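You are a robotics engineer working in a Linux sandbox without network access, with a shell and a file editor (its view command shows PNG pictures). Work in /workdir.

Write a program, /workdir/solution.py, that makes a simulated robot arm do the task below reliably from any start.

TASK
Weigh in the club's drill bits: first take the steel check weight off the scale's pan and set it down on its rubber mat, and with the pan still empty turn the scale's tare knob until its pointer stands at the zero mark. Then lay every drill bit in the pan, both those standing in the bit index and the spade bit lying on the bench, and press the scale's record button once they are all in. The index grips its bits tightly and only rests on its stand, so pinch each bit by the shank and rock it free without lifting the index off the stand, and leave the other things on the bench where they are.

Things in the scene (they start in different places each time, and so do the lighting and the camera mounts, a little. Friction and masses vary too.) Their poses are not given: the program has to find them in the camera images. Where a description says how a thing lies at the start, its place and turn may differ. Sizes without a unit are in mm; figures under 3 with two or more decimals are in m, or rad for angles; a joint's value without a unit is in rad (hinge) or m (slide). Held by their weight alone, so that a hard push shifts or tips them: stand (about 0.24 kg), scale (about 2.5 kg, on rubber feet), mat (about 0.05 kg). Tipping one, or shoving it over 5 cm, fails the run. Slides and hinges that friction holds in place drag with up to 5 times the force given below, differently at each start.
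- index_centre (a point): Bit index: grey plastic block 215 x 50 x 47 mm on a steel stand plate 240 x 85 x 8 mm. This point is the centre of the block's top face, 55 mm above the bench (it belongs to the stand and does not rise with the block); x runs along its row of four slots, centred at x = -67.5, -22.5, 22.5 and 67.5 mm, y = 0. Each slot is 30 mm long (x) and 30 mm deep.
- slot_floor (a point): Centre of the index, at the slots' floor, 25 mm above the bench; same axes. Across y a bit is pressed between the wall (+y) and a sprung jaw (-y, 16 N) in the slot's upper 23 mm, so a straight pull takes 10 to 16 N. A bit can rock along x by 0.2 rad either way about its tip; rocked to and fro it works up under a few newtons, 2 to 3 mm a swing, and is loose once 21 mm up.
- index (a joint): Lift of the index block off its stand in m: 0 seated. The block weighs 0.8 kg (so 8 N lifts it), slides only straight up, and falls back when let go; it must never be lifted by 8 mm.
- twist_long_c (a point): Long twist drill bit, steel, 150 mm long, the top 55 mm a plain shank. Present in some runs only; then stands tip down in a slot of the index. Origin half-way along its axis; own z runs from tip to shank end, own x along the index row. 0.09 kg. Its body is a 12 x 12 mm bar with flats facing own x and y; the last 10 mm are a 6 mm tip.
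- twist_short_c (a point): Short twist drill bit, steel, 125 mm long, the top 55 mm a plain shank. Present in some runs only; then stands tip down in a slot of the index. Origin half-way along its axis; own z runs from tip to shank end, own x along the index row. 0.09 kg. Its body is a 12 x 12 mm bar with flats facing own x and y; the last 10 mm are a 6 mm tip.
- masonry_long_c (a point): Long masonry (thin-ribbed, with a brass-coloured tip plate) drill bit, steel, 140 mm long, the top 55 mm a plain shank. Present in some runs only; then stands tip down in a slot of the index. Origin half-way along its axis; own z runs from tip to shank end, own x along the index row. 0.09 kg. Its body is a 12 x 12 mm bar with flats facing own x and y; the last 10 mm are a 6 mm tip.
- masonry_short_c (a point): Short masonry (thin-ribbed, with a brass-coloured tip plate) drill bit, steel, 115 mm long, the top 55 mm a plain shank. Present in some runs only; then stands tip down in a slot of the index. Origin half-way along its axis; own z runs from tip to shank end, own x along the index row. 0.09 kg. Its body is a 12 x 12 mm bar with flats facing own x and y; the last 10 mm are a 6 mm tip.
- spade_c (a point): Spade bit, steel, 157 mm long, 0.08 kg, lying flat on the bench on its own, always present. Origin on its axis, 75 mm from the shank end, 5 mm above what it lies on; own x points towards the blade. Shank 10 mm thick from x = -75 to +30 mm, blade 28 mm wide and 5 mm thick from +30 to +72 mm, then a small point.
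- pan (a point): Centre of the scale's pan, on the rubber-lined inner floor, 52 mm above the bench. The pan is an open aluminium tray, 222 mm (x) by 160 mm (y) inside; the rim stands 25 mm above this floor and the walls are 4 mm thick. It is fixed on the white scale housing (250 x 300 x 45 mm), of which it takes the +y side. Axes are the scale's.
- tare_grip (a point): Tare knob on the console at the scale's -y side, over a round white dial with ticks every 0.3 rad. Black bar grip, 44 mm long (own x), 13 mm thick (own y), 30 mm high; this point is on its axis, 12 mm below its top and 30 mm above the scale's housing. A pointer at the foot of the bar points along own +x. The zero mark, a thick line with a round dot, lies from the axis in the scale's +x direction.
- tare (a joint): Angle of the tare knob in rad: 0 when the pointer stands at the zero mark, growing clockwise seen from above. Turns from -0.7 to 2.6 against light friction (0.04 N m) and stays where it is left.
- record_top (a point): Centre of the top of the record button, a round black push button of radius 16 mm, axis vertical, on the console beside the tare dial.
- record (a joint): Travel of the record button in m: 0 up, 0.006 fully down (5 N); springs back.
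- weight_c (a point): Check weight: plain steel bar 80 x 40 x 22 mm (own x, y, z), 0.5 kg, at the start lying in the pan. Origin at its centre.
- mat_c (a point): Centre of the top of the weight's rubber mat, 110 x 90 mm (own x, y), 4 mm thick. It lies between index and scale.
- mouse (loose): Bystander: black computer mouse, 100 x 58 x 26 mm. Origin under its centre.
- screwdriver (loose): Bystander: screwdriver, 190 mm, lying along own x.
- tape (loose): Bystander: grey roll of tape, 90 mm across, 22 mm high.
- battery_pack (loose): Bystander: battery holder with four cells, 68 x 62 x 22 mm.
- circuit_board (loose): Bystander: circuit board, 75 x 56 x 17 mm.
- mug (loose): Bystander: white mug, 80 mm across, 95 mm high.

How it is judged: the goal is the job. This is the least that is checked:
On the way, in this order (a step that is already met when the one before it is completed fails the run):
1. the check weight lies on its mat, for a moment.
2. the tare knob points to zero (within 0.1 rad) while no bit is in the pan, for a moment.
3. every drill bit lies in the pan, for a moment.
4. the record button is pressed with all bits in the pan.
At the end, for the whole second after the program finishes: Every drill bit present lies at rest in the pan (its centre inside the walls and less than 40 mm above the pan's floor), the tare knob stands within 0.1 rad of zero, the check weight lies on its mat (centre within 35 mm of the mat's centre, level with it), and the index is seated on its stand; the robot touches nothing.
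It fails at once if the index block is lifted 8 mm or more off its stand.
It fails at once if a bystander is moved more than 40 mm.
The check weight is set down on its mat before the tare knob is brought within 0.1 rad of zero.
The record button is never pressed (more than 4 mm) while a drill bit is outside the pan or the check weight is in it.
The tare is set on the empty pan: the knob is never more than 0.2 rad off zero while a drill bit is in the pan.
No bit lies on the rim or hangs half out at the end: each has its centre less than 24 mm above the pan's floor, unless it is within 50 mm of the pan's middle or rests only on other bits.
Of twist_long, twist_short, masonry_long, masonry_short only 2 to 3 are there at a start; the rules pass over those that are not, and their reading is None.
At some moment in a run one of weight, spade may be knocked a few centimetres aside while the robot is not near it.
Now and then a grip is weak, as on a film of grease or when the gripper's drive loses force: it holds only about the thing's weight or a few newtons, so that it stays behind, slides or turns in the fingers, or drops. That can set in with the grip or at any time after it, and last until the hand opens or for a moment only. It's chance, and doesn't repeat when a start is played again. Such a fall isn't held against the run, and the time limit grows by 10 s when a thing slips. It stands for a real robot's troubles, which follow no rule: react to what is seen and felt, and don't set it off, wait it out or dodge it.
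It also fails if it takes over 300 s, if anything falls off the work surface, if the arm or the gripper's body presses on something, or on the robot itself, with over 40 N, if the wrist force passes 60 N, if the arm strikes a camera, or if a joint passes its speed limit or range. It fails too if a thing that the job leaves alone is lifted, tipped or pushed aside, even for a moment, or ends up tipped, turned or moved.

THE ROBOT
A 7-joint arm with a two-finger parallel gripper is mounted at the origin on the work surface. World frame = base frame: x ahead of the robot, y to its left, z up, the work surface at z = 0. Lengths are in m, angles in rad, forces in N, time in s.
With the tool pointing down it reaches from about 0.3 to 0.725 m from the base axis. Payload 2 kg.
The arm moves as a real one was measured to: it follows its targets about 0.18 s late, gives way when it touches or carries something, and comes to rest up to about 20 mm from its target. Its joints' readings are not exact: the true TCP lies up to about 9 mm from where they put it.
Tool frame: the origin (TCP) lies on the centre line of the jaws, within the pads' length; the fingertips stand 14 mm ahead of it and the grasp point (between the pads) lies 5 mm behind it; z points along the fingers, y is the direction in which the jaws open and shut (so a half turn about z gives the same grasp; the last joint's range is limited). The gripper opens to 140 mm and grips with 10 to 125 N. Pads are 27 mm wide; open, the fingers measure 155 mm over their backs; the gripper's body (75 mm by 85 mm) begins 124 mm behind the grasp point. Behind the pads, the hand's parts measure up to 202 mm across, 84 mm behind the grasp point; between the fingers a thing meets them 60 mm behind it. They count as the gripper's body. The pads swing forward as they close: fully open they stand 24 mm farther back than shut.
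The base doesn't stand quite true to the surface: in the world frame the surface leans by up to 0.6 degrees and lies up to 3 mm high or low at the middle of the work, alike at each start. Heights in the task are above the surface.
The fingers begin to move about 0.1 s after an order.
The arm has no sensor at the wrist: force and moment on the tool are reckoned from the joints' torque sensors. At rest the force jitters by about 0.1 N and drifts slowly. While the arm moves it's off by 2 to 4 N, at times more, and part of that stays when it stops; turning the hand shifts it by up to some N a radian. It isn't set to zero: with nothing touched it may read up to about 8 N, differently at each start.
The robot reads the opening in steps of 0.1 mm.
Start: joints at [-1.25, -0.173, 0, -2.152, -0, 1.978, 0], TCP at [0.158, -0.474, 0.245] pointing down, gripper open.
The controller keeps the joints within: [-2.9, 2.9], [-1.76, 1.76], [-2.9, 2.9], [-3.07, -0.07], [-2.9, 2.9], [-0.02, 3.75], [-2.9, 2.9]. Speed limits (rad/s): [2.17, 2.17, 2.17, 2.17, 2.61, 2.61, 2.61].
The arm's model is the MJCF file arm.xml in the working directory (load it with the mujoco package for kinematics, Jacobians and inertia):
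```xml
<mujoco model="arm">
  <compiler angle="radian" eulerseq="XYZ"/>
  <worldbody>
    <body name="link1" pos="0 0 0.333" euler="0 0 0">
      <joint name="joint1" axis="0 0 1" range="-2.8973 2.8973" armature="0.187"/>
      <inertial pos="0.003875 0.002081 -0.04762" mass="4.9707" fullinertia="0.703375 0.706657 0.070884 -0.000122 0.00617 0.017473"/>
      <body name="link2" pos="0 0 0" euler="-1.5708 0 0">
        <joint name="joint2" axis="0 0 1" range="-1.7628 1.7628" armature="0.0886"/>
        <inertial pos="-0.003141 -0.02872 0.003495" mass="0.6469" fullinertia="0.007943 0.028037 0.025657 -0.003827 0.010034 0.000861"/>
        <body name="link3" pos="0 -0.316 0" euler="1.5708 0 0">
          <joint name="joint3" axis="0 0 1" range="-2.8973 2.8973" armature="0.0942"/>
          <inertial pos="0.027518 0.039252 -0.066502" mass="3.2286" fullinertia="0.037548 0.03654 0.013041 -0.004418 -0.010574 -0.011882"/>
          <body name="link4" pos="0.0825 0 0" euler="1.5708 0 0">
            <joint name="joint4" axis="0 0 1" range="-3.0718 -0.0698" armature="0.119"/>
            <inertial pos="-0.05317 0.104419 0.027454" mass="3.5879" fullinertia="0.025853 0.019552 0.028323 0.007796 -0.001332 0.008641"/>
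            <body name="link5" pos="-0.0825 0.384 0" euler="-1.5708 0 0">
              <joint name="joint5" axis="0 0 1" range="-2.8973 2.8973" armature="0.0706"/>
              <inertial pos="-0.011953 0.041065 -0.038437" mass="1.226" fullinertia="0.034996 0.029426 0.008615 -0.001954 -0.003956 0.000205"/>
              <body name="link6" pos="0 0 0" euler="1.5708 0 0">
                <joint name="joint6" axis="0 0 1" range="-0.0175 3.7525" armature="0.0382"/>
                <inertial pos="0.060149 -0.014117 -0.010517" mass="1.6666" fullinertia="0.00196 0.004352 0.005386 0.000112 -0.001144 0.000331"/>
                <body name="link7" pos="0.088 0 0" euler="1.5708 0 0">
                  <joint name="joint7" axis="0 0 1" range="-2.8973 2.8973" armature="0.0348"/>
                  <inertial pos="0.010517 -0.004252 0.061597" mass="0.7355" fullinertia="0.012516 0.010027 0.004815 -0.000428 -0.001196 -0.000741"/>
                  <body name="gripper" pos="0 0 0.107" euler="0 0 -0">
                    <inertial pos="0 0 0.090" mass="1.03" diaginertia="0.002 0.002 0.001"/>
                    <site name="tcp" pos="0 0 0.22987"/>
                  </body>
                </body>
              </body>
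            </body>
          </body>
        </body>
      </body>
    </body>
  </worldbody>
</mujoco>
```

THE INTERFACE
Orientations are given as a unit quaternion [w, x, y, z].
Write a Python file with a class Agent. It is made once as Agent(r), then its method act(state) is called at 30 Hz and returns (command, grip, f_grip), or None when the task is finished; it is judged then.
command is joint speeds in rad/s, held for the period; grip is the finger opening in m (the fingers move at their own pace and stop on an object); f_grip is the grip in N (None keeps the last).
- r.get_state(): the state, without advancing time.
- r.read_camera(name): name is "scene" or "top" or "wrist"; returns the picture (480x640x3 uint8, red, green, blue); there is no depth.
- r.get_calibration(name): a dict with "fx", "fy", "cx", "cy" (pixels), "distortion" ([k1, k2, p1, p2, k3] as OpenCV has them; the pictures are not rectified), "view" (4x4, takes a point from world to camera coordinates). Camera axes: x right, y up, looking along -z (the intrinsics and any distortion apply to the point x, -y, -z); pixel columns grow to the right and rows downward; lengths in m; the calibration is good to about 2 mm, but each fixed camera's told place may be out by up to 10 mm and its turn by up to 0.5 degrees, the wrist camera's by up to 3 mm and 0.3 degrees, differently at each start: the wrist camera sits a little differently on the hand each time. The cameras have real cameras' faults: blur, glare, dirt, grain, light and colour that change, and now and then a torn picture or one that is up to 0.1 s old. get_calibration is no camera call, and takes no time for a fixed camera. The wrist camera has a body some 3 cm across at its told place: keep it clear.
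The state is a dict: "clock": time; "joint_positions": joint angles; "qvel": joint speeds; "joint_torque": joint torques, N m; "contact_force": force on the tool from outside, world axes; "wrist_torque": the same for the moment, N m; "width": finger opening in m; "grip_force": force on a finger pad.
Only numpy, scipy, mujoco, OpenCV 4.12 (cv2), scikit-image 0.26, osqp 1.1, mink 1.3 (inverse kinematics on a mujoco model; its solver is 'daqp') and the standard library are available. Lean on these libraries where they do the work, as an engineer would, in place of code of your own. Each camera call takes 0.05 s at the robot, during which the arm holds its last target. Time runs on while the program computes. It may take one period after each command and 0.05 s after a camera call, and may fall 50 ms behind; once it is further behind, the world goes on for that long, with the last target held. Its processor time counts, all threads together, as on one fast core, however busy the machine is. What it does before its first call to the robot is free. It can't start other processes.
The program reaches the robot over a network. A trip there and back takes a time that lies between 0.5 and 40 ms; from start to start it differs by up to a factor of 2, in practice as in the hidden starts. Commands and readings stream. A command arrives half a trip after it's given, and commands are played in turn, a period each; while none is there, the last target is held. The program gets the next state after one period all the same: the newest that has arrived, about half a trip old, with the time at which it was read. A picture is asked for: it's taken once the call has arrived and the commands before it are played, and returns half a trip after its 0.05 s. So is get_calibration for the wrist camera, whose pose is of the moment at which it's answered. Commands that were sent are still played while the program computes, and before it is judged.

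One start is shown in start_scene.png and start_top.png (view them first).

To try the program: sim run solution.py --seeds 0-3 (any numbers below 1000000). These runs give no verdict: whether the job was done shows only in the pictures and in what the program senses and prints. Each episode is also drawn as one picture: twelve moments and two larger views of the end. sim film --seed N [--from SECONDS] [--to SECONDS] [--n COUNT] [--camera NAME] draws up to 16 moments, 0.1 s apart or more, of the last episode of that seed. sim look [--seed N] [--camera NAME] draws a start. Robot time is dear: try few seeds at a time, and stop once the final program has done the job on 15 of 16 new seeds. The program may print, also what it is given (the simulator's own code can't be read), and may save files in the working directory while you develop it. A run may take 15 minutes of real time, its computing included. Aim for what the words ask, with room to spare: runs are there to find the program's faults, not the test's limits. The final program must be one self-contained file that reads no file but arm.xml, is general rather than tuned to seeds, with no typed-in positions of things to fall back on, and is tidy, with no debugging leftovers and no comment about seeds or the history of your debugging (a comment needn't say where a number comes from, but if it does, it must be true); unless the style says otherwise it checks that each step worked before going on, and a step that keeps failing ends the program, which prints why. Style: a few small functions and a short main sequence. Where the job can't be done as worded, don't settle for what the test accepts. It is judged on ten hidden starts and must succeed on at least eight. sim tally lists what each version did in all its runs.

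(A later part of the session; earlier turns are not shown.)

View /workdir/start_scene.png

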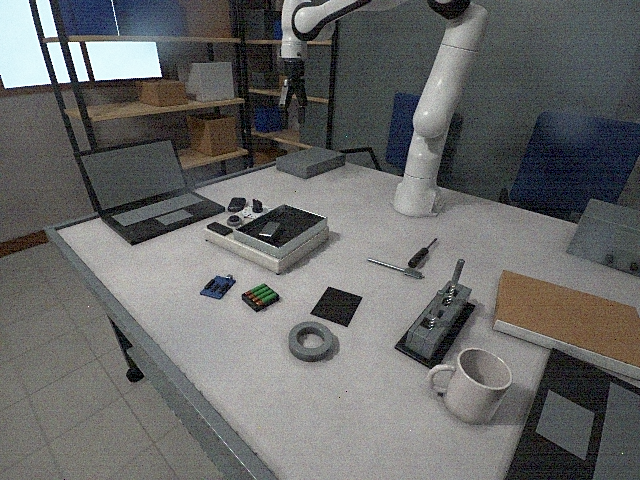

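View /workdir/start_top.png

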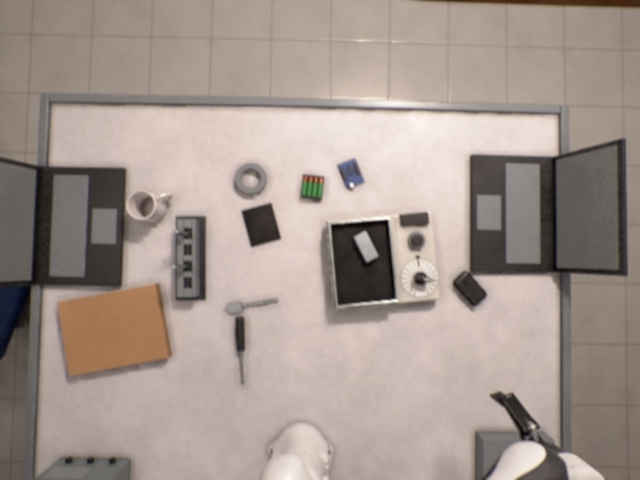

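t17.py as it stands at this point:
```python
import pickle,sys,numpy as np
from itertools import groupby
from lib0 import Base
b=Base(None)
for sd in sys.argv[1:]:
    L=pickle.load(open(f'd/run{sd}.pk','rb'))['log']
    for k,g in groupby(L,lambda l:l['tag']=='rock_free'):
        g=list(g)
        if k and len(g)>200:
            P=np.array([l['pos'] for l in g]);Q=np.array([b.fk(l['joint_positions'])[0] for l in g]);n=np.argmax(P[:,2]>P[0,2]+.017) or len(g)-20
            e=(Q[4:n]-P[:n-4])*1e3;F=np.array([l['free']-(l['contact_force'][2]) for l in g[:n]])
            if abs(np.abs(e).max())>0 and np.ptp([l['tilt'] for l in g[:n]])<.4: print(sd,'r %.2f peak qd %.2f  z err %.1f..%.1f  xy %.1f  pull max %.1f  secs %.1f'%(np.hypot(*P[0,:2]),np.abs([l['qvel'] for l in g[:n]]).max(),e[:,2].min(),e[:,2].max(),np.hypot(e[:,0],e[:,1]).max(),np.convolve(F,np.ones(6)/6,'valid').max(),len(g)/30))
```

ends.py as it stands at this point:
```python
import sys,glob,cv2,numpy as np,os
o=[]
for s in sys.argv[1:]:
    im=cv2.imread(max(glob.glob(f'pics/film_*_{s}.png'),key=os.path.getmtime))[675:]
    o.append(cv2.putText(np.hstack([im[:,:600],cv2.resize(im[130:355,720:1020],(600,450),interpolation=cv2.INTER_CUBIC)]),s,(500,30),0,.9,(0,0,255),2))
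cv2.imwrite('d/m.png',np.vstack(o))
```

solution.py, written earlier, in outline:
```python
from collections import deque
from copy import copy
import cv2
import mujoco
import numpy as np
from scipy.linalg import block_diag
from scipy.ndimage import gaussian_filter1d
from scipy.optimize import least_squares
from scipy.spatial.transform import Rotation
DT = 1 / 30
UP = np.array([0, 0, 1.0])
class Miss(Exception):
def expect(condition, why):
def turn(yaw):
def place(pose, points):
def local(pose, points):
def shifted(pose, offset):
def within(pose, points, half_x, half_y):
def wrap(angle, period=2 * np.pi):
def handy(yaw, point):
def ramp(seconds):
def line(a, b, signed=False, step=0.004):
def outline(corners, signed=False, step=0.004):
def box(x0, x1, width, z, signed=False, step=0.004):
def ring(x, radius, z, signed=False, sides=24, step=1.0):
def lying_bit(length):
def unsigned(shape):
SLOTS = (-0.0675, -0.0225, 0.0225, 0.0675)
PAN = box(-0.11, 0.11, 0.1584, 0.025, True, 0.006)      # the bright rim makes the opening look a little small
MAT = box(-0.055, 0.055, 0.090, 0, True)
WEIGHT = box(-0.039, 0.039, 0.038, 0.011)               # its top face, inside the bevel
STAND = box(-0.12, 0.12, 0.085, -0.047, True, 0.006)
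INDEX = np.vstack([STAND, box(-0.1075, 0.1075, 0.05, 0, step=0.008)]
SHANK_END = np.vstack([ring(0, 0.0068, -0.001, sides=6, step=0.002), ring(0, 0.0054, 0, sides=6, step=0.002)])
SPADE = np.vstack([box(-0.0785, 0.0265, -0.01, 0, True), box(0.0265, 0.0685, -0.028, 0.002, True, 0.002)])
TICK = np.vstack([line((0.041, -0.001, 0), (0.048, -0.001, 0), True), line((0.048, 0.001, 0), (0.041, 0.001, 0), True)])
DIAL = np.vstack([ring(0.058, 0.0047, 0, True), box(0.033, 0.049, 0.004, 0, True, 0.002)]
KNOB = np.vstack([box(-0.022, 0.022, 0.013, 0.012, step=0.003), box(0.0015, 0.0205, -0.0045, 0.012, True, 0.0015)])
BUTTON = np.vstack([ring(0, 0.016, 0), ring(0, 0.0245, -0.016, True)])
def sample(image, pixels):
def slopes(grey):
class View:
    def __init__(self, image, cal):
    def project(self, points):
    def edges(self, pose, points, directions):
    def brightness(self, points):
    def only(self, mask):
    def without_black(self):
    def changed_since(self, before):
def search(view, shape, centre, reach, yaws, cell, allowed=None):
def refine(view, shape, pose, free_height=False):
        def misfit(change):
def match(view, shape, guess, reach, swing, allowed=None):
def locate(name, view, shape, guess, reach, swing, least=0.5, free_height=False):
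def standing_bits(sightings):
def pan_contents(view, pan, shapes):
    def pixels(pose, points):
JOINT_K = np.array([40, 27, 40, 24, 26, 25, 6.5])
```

Call bash:
```json
{"restart": true}
```

```bash
cd /workdir; grep -n "stop_at\|joint_rate\|SWING\|force_zero" solution.py; python -c "import solution"; ls -lt d | head -5; tail -8 d/out202.txt; timeout 30 sim tally | tail -4
```

```text
321:    def joint_rate(self, twist):
366:        self.force_zero = np.array(self.state["contact_force"])
384:        if np.linalg.norm(self.state["contact_force"] - self.force_zero) > 26:
459:SWING = 0.15                            # a bit is rocked this far either way
705:        seconds = max(0.8, SWING * np.pi * self.arm.joint_rate(np.r_[reach * along, across]) / 0.85)
708:        for end in [SWING, -SWING] * 18:
total 243676
-rw-r--r-- 1 agent agent        0 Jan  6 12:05 out205.txt
-rw-r--r-- 1 agent agent     2655 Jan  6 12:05 out202.txt
-rw-r--r-- 1 agent agent 15509680 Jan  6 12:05 run202.pk
-rw-r--r-- 1 agent agent  3508381 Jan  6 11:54 m.png
    222 s, weight_to_mat: it slipped from the fingers
      236.1 - 236.5 grasp (0.07603800000000001, 66.0, array([0.6671, 0.1398, 1.8936]))
      238.8 - 240.9 touch_down (np.float64(0.0271), 'pan', np.float64(0.0501))
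      224.1 - 242.5 weight_to_mat None
      242.5 - 245.9 weight_to_mat True
    The weigh-in is done.
seed 202 drawn, picture: /workdir/pics/film_36_202.png
1 run
version 15, dev.py: 1 runs, on seeds 202; peak wrist force 12 N, highest fall 5 mm, largest shift of a thing to be left alone 0 mm
version 16, dev.py: 1 runs, on seeds 202; peak wrist force 18 N, highest fall 0 mm, largest shift of a thing to be left alone 0 mm
version 17, dev.py: 1 runs, on seeds 205; peak wrist force 15 N, highest fall 53 mm, largest shift of a thing to be left alone 0 mm
The program as it stands hasn't run.
```

```bash
cd /workdir; (timeout 330 sim run solution.py --seeds 300-303 > final1.log 2>&1 &) ; timeout 20 python t17.py 202 | tail -12; timeout 20 python ends.py 202; grep -n "print(\|seed\|debug" solution.py
```

View /workdir/pics/film_36_202.png

```text
202 r 0.71 peak qd 0.90  z err -2.6..1.1  xy 6.0  pull max 6.7  secs 18.9
202 r 0.57 peak qd 0.89  z err -2.6..1.0  xy 3.9  pull max 6.3  secs 15.6
202 r 0.61 peak qd 0.91  z err -2.3..1.2  xy 3.2  pull max 6.6  secs 19.2
773:                print(f"{self.state['clock']:.0f} s, {step.__name__}: {why}")
808:            print("The weigh-in is done.")
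811:            print("Giving up at", miss)
```

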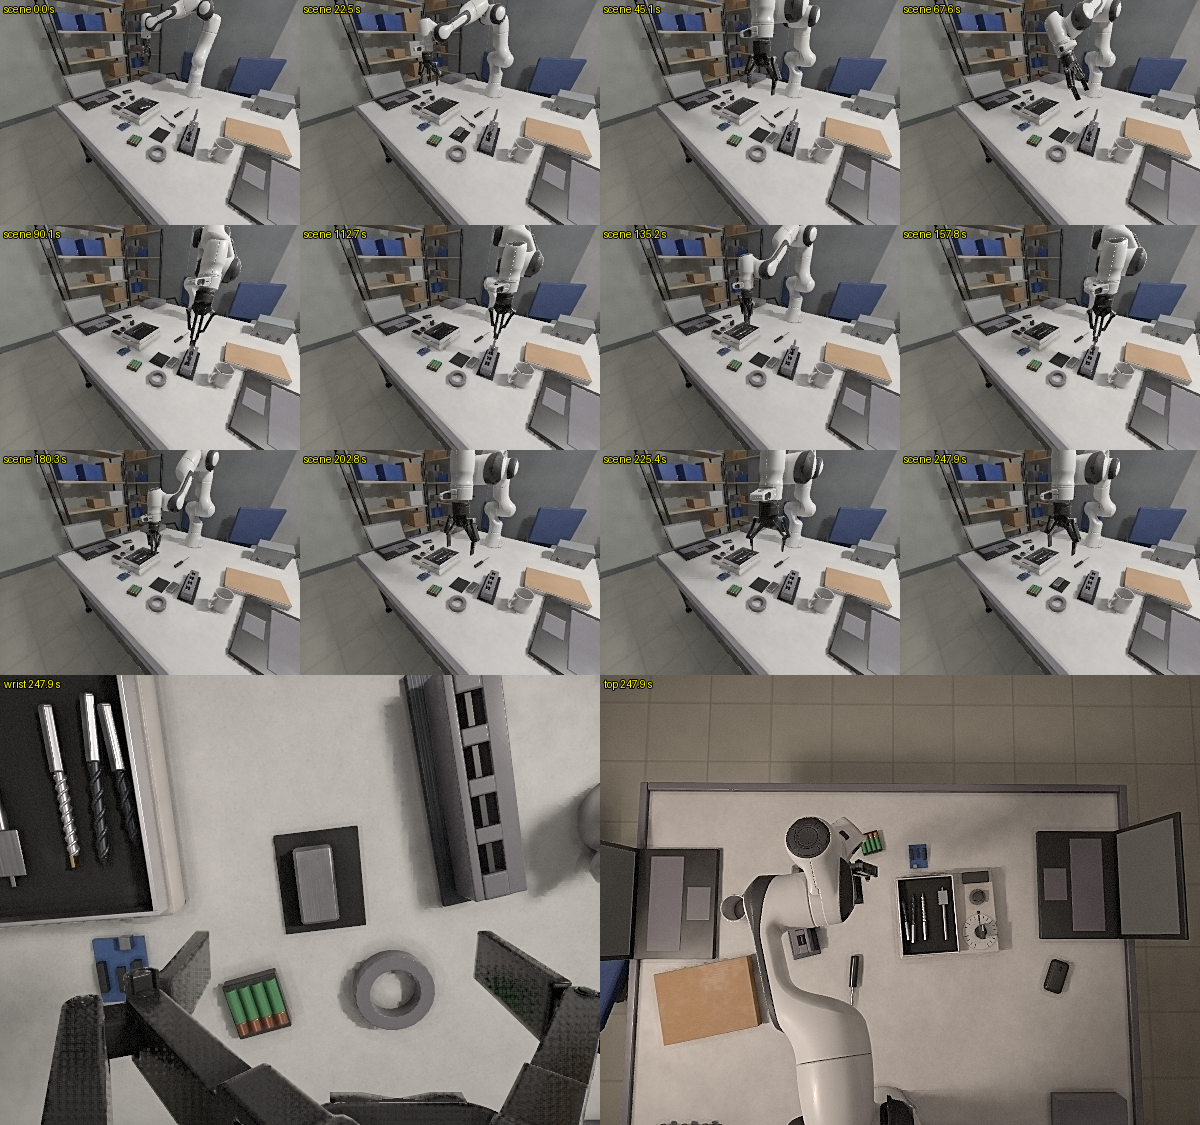

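```bash
cd /workdir; for i in $(seq 1 100); do pgrep -f "sim run" >/dev/null || break; grep -q "303" final1.log && break; sleep 3; done; cat final1.log
```

```bash
cd /workdir; ls -lt pics | head -5; ps aux | grep -v grep | grep sim | head; sleep 15; cat final1.log; timeout 20 sim tally | tail -8
```

```text
total 71604
-rw-r--r-- 1 agent agent 1917206 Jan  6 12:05 film_36_202.png
-rw-r--r-- 1 agent agent 1928261 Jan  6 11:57 film_35_202.png
-rw-r--r-- 1 agent agent 1882716 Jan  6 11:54 film_34_207.png
-rw-r--r-- 1 agent agent 1850079 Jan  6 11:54 film_34_206.png
agent    25323  0.0  0.0   7696  3228 ?        S    12:11   0:00 timeout 330 sim run solution.py --seeds 300-303
version 11, dev.py: 1 runs, on seeds 1; peak wrist force 41 N, highest fall 69 mm, largest shift of a thing to be left alone 10 mm
version 12, solution.py: 4 runs, on seeds 100-103; peak wrist force 17 N, highest fall 0 mm, largest shift of a thing to be left alone 23 mm
version 13, dev.py: 1 runs, on seeds 103; peak wrist force 18 N, highest fall 0 mm, largest shift of a thing to be left alone 0 mm
version 14, solution.py: 8 runs, on seeds 200-207; peak wrist force 18 N, highest fall 5 mm, largest shift of a thing to be left alone 0 mm
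version 15, dev.py: 1 runs, on seeds 202; peak wrist force 12 N, highest fall 5 mm, largest shift of a thing to be left alone 0 mm
version 16, dev.py: 1 runs, on seeds 202; peak wrist force 18 N, highest fall 0 mm, largest shift of a thing to be left alone 0 mm
version 17, dev.py: 1 runs, on seeds 205; peak wrist force 15 N, highest fall 53 mm, largest shift of a thing to be left alone 0 mm
version 18, solution.py as it stands: 4 runs, on seeds 300-303; peak wrist force 44 N, highest fall 0 mm, largest shift of a thing to be left alone 0 mm
```

```bash
cd /workdir; cat final1.log; ls -lt pics | head -6; for s in 300 301 302 303; do (timeout 50 sim film --seed $s --n 12 --camera top > f$s.log 2>&1 &) ; done; for i in $(seq 1 25); do sleep 2; pgrep -f "sim.pyc film" >/dev/null || break; done; cat f30?.log; ls -lt pics | head -8
```

```text
total 71604
-rw-r--r-- 1 agent agent 1917206 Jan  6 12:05 film_36_202.png
-rw-r--r-- 1 agent agent 1928261 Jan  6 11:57 film_35_202.png
-rw-r--r-- 1 agent agent 1882716 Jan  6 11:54 film_34_207.png
-rw-r--r-- 1 agent agent 1850079 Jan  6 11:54 film_34_206.png
-rw-r--r-- 1 agent agent 1778865 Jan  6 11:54 film_34_205.png
picture: /workdir/pics/part_11_300.png
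picture: /workdir/pics/part_12_301.png
picture: /workdir/pics/part_9_302.png
picture: /workdir/pics/part_10_303.png
total 75960
-rw-r--r-- 1 agent agent 1070476 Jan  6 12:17 part_12_301.png
-rw-r--r-- 1 agent agent 1135595 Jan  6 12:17 part_11_300.png
-rw-r--r-- 1 agent agent 1096147 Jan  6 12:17 part_10_303.png
-rw-r--r-- 1 agent agent 1148406 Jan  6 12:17 part_9_302.png
-rw-r--r-- 1 agent agent 1917206 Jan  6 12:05 film_36_202.png
-rw-r--r-- 1 agent agent 1928261 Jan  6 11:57 film_35_202.png
-rw-r--r-- 1 agent agent 1882716 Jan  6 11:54 film_34_207.png
```

View /workdir/pics/part_11_300.png

View /workdir/pics/part_12_301.png

View /workdir/pics/part_9_302.png

View /workdir/pics/part_10_303.png

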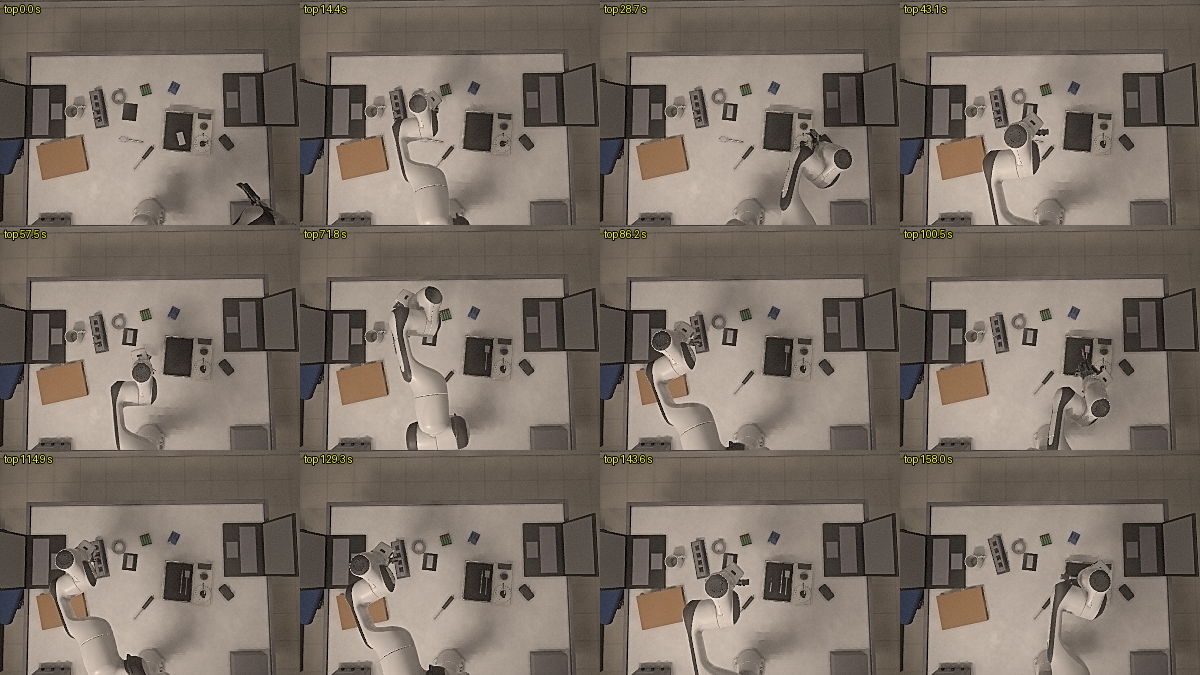

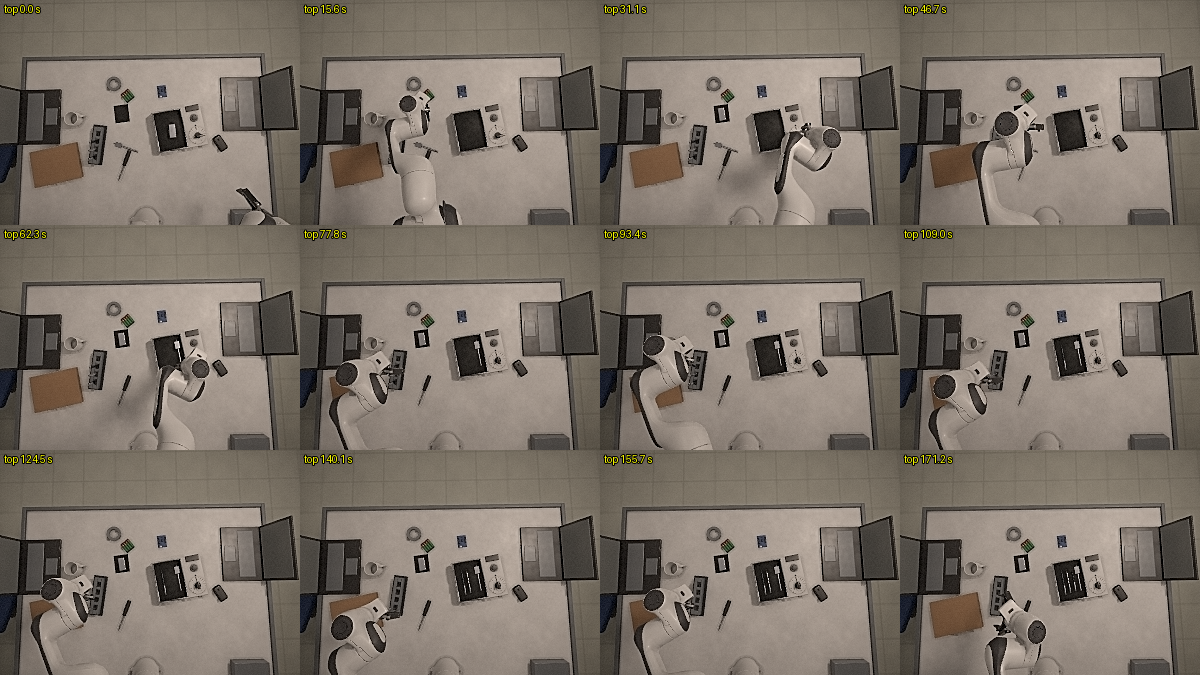

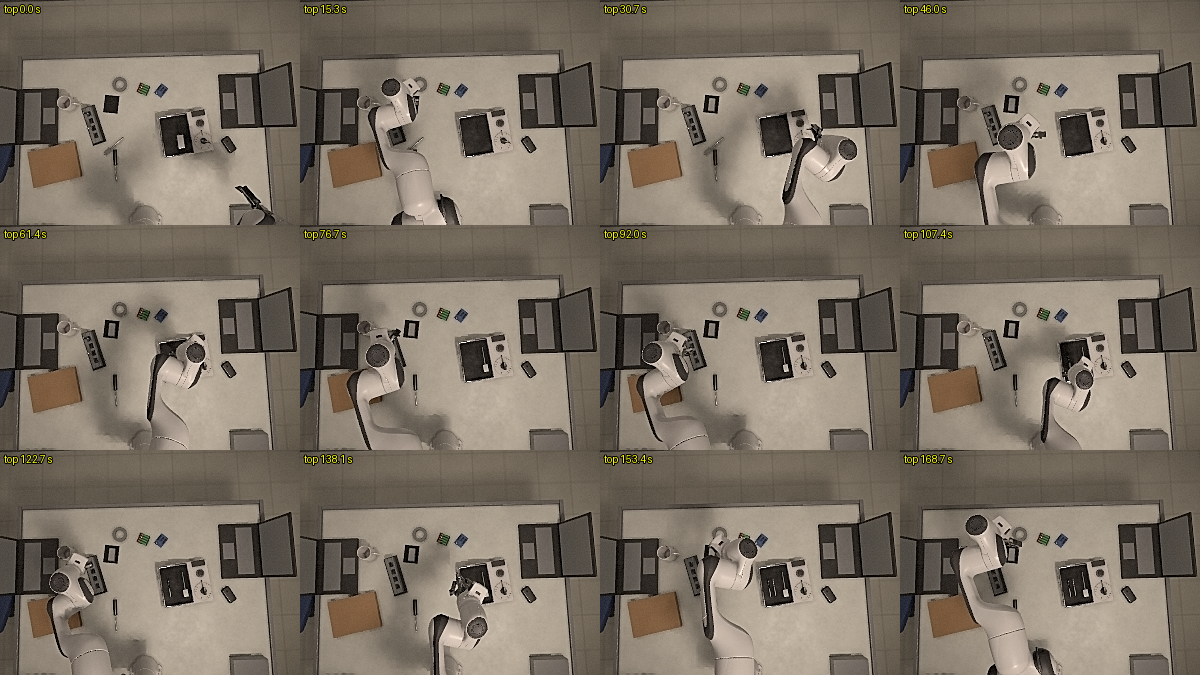

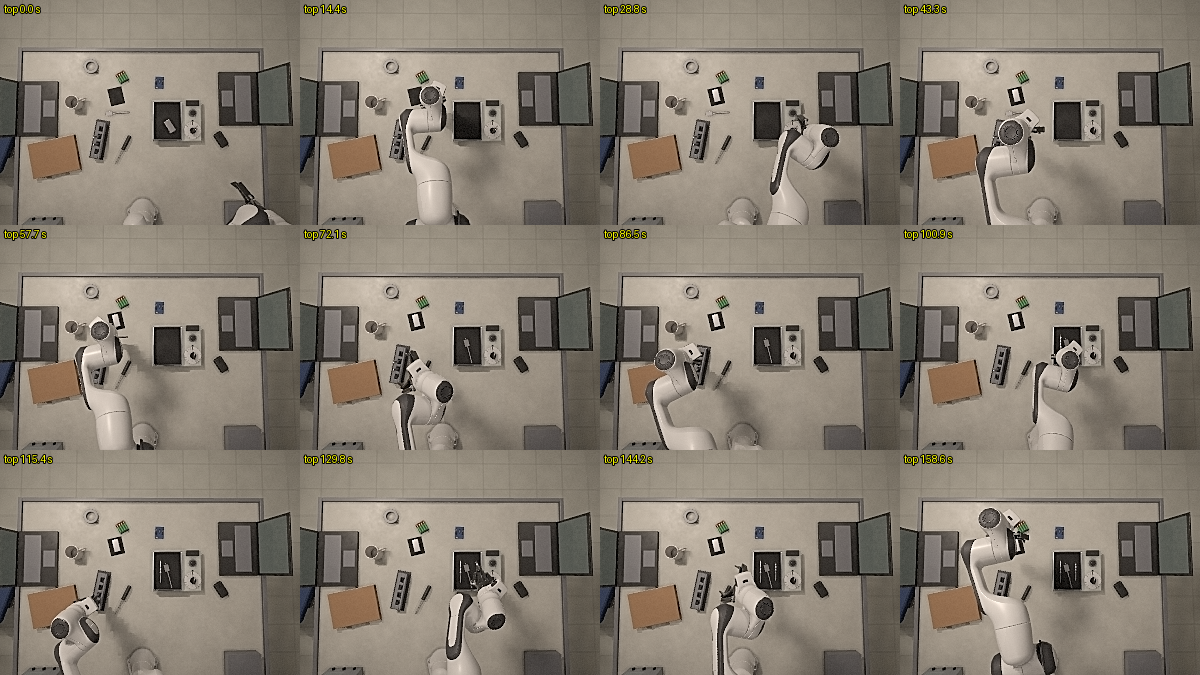

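```bash
cd /workdir; for s in 302 303; do timeout 15 sim film --seed $s --from 140 --n 12 --camera wrist; done; for s in 300 302; do (timeout 320 sim run solution.py --seeds $s > r$s.log 2>&1 &); done
```

```text
picture: /workdir/pics/part_13_302.png
picture: /workdir/pics/part_14_303.png
```

View /workdir/pics/part_13_302.png

View /workdir/pics/part_14_303.png

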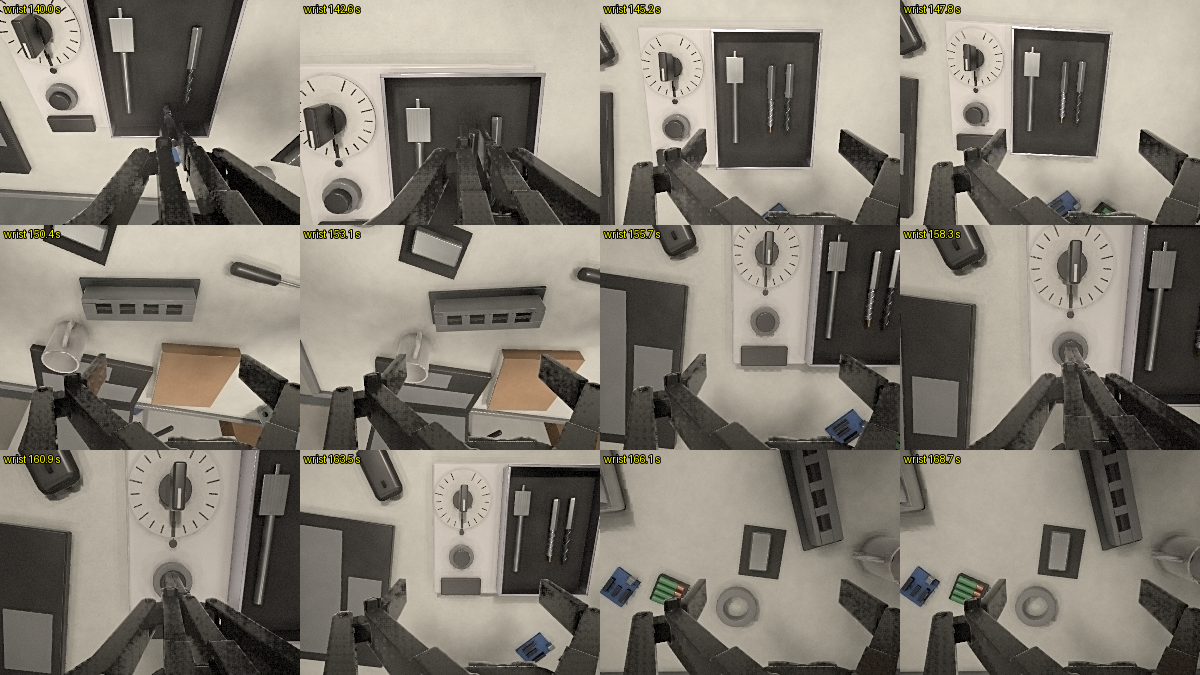

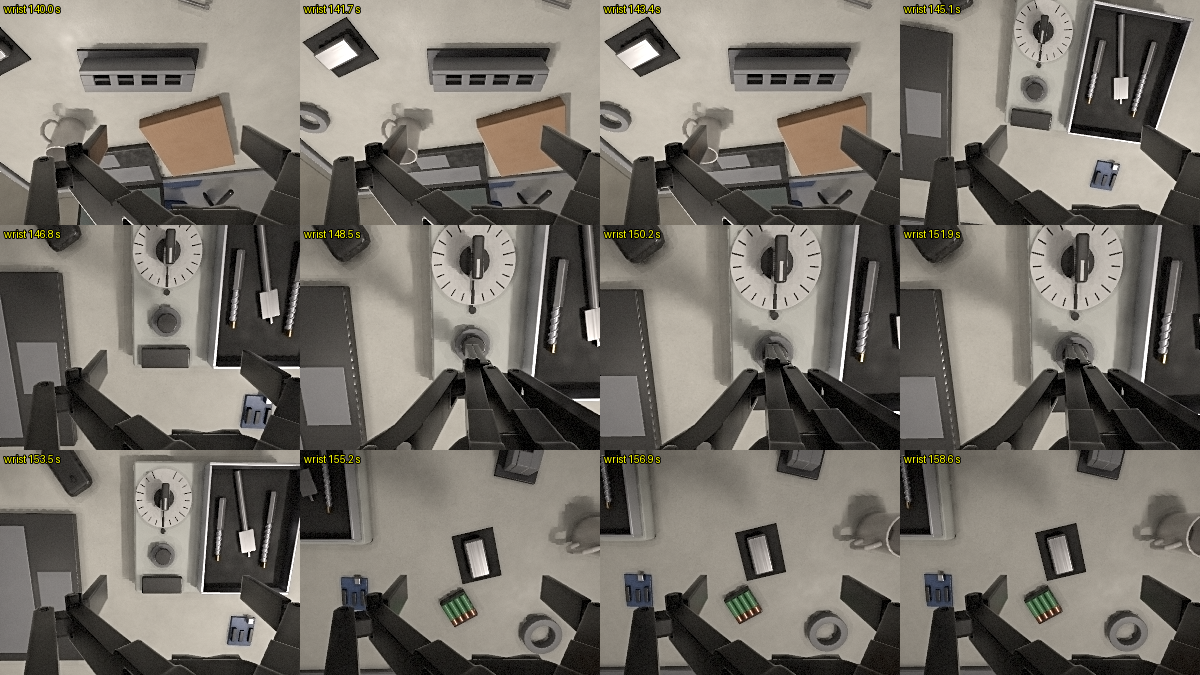

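```bash
cd /workdir; (timeout 370 sim run solution.py --seeds 301 > r301.log 2>&1 &); for i in $(seq 1 120); do sleep 3; pgrep -f "sim.pyc run" >/dev/null || break; [ $(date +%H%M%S) -gt 122400 ] && break; done; tail -n 20 r300.log r301.log r302.log; ls -t pics | head -4
```

```text
==> r300.log <==

==> r301.log <==

==> r302.log <==
part_14_303.png
part_13_302.png
part_12_301.png
part_11_300.png
```

```bash
cd /workdir; sleep 10; timeout 10 sim tally | tail -2; for s in 300 301; do timeout 12 sim film --seed $s --from 140 --n 12 --camera wrist; done; cat r30?.log
```

```text
version 17, dev.py: 1 runs, on seeds 205; peak wrist force 15 N, highest fall 53 mm, largest shift of a thing to be left alone 0 mm
version 18, solution.py as it stands: 7 runs, on seeds 300-303; peak wrist force 44 N, highest fall 0 mm, largest shift of a thing to be left alone 0 mm
picture: /workdir/pics/part_15_300.png
picture: /workdir/pics/part_16_301.png
seed 301: ran (192.1 s, 6.13 s of it while the program computed)
  peaks (forces smoothed over 0.04 s; joint_speed as a share of its limit): {'wrist_N': 18.14, 'joint_speed': 0.67}
  printed:
    The weigh-in is done.
seed 301 drawn, picture: /workdir/pics/film_44_301.png
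1 run
```

View /workdir/pics/part_15_300.png

View /workdir/pics/film_44_301.png

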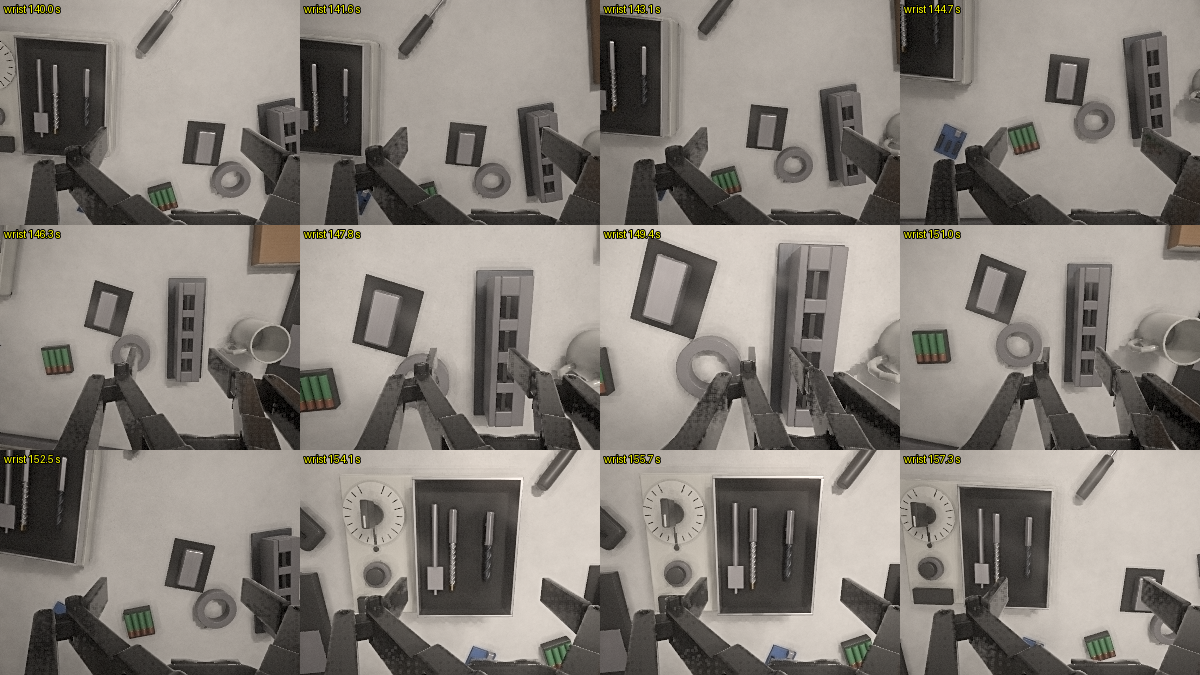

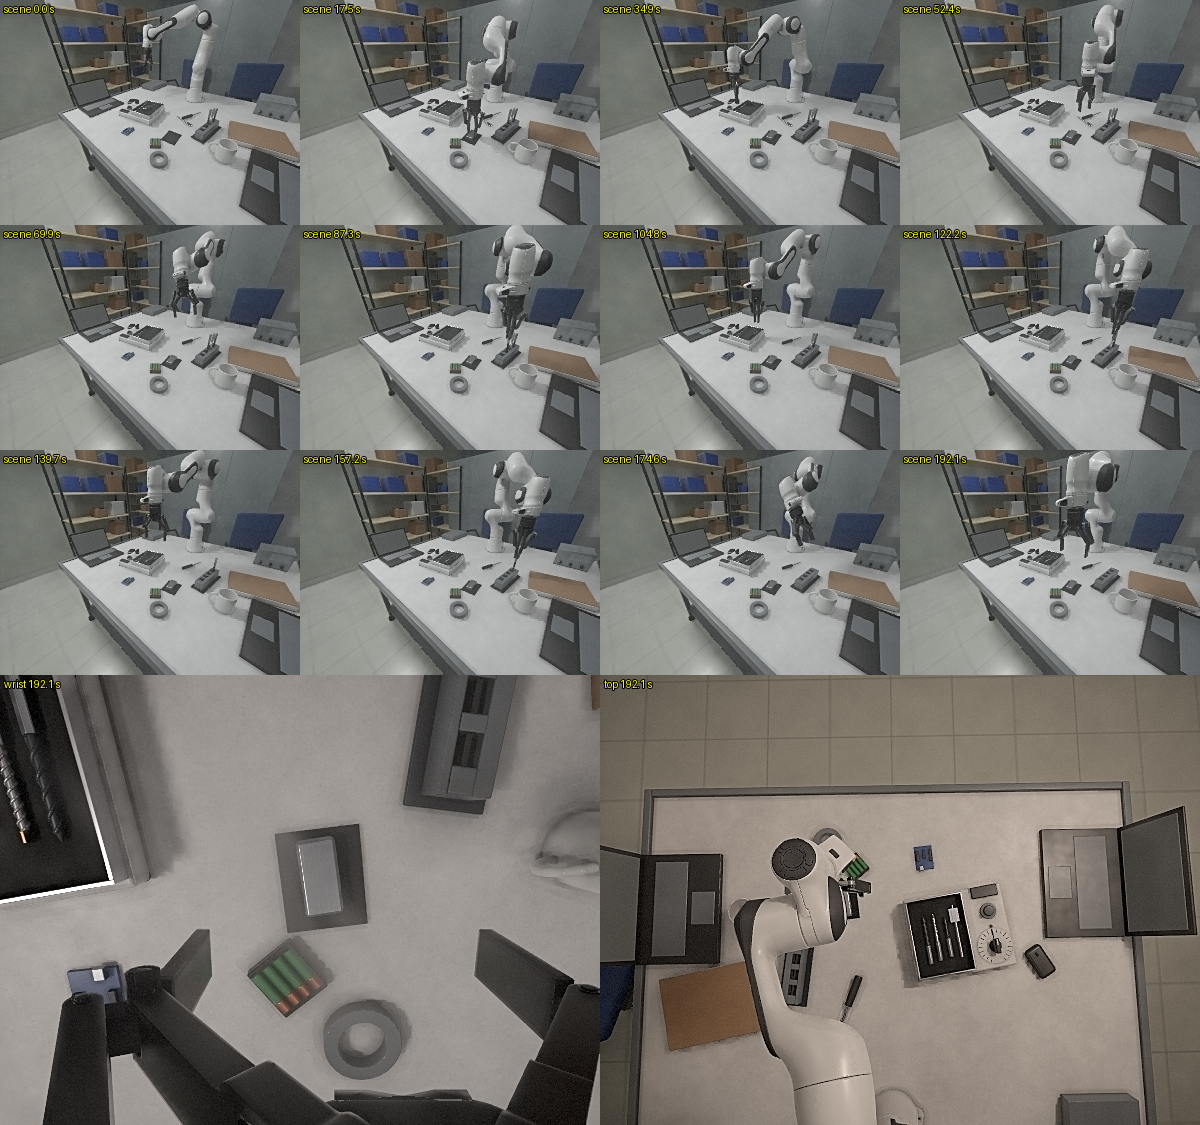

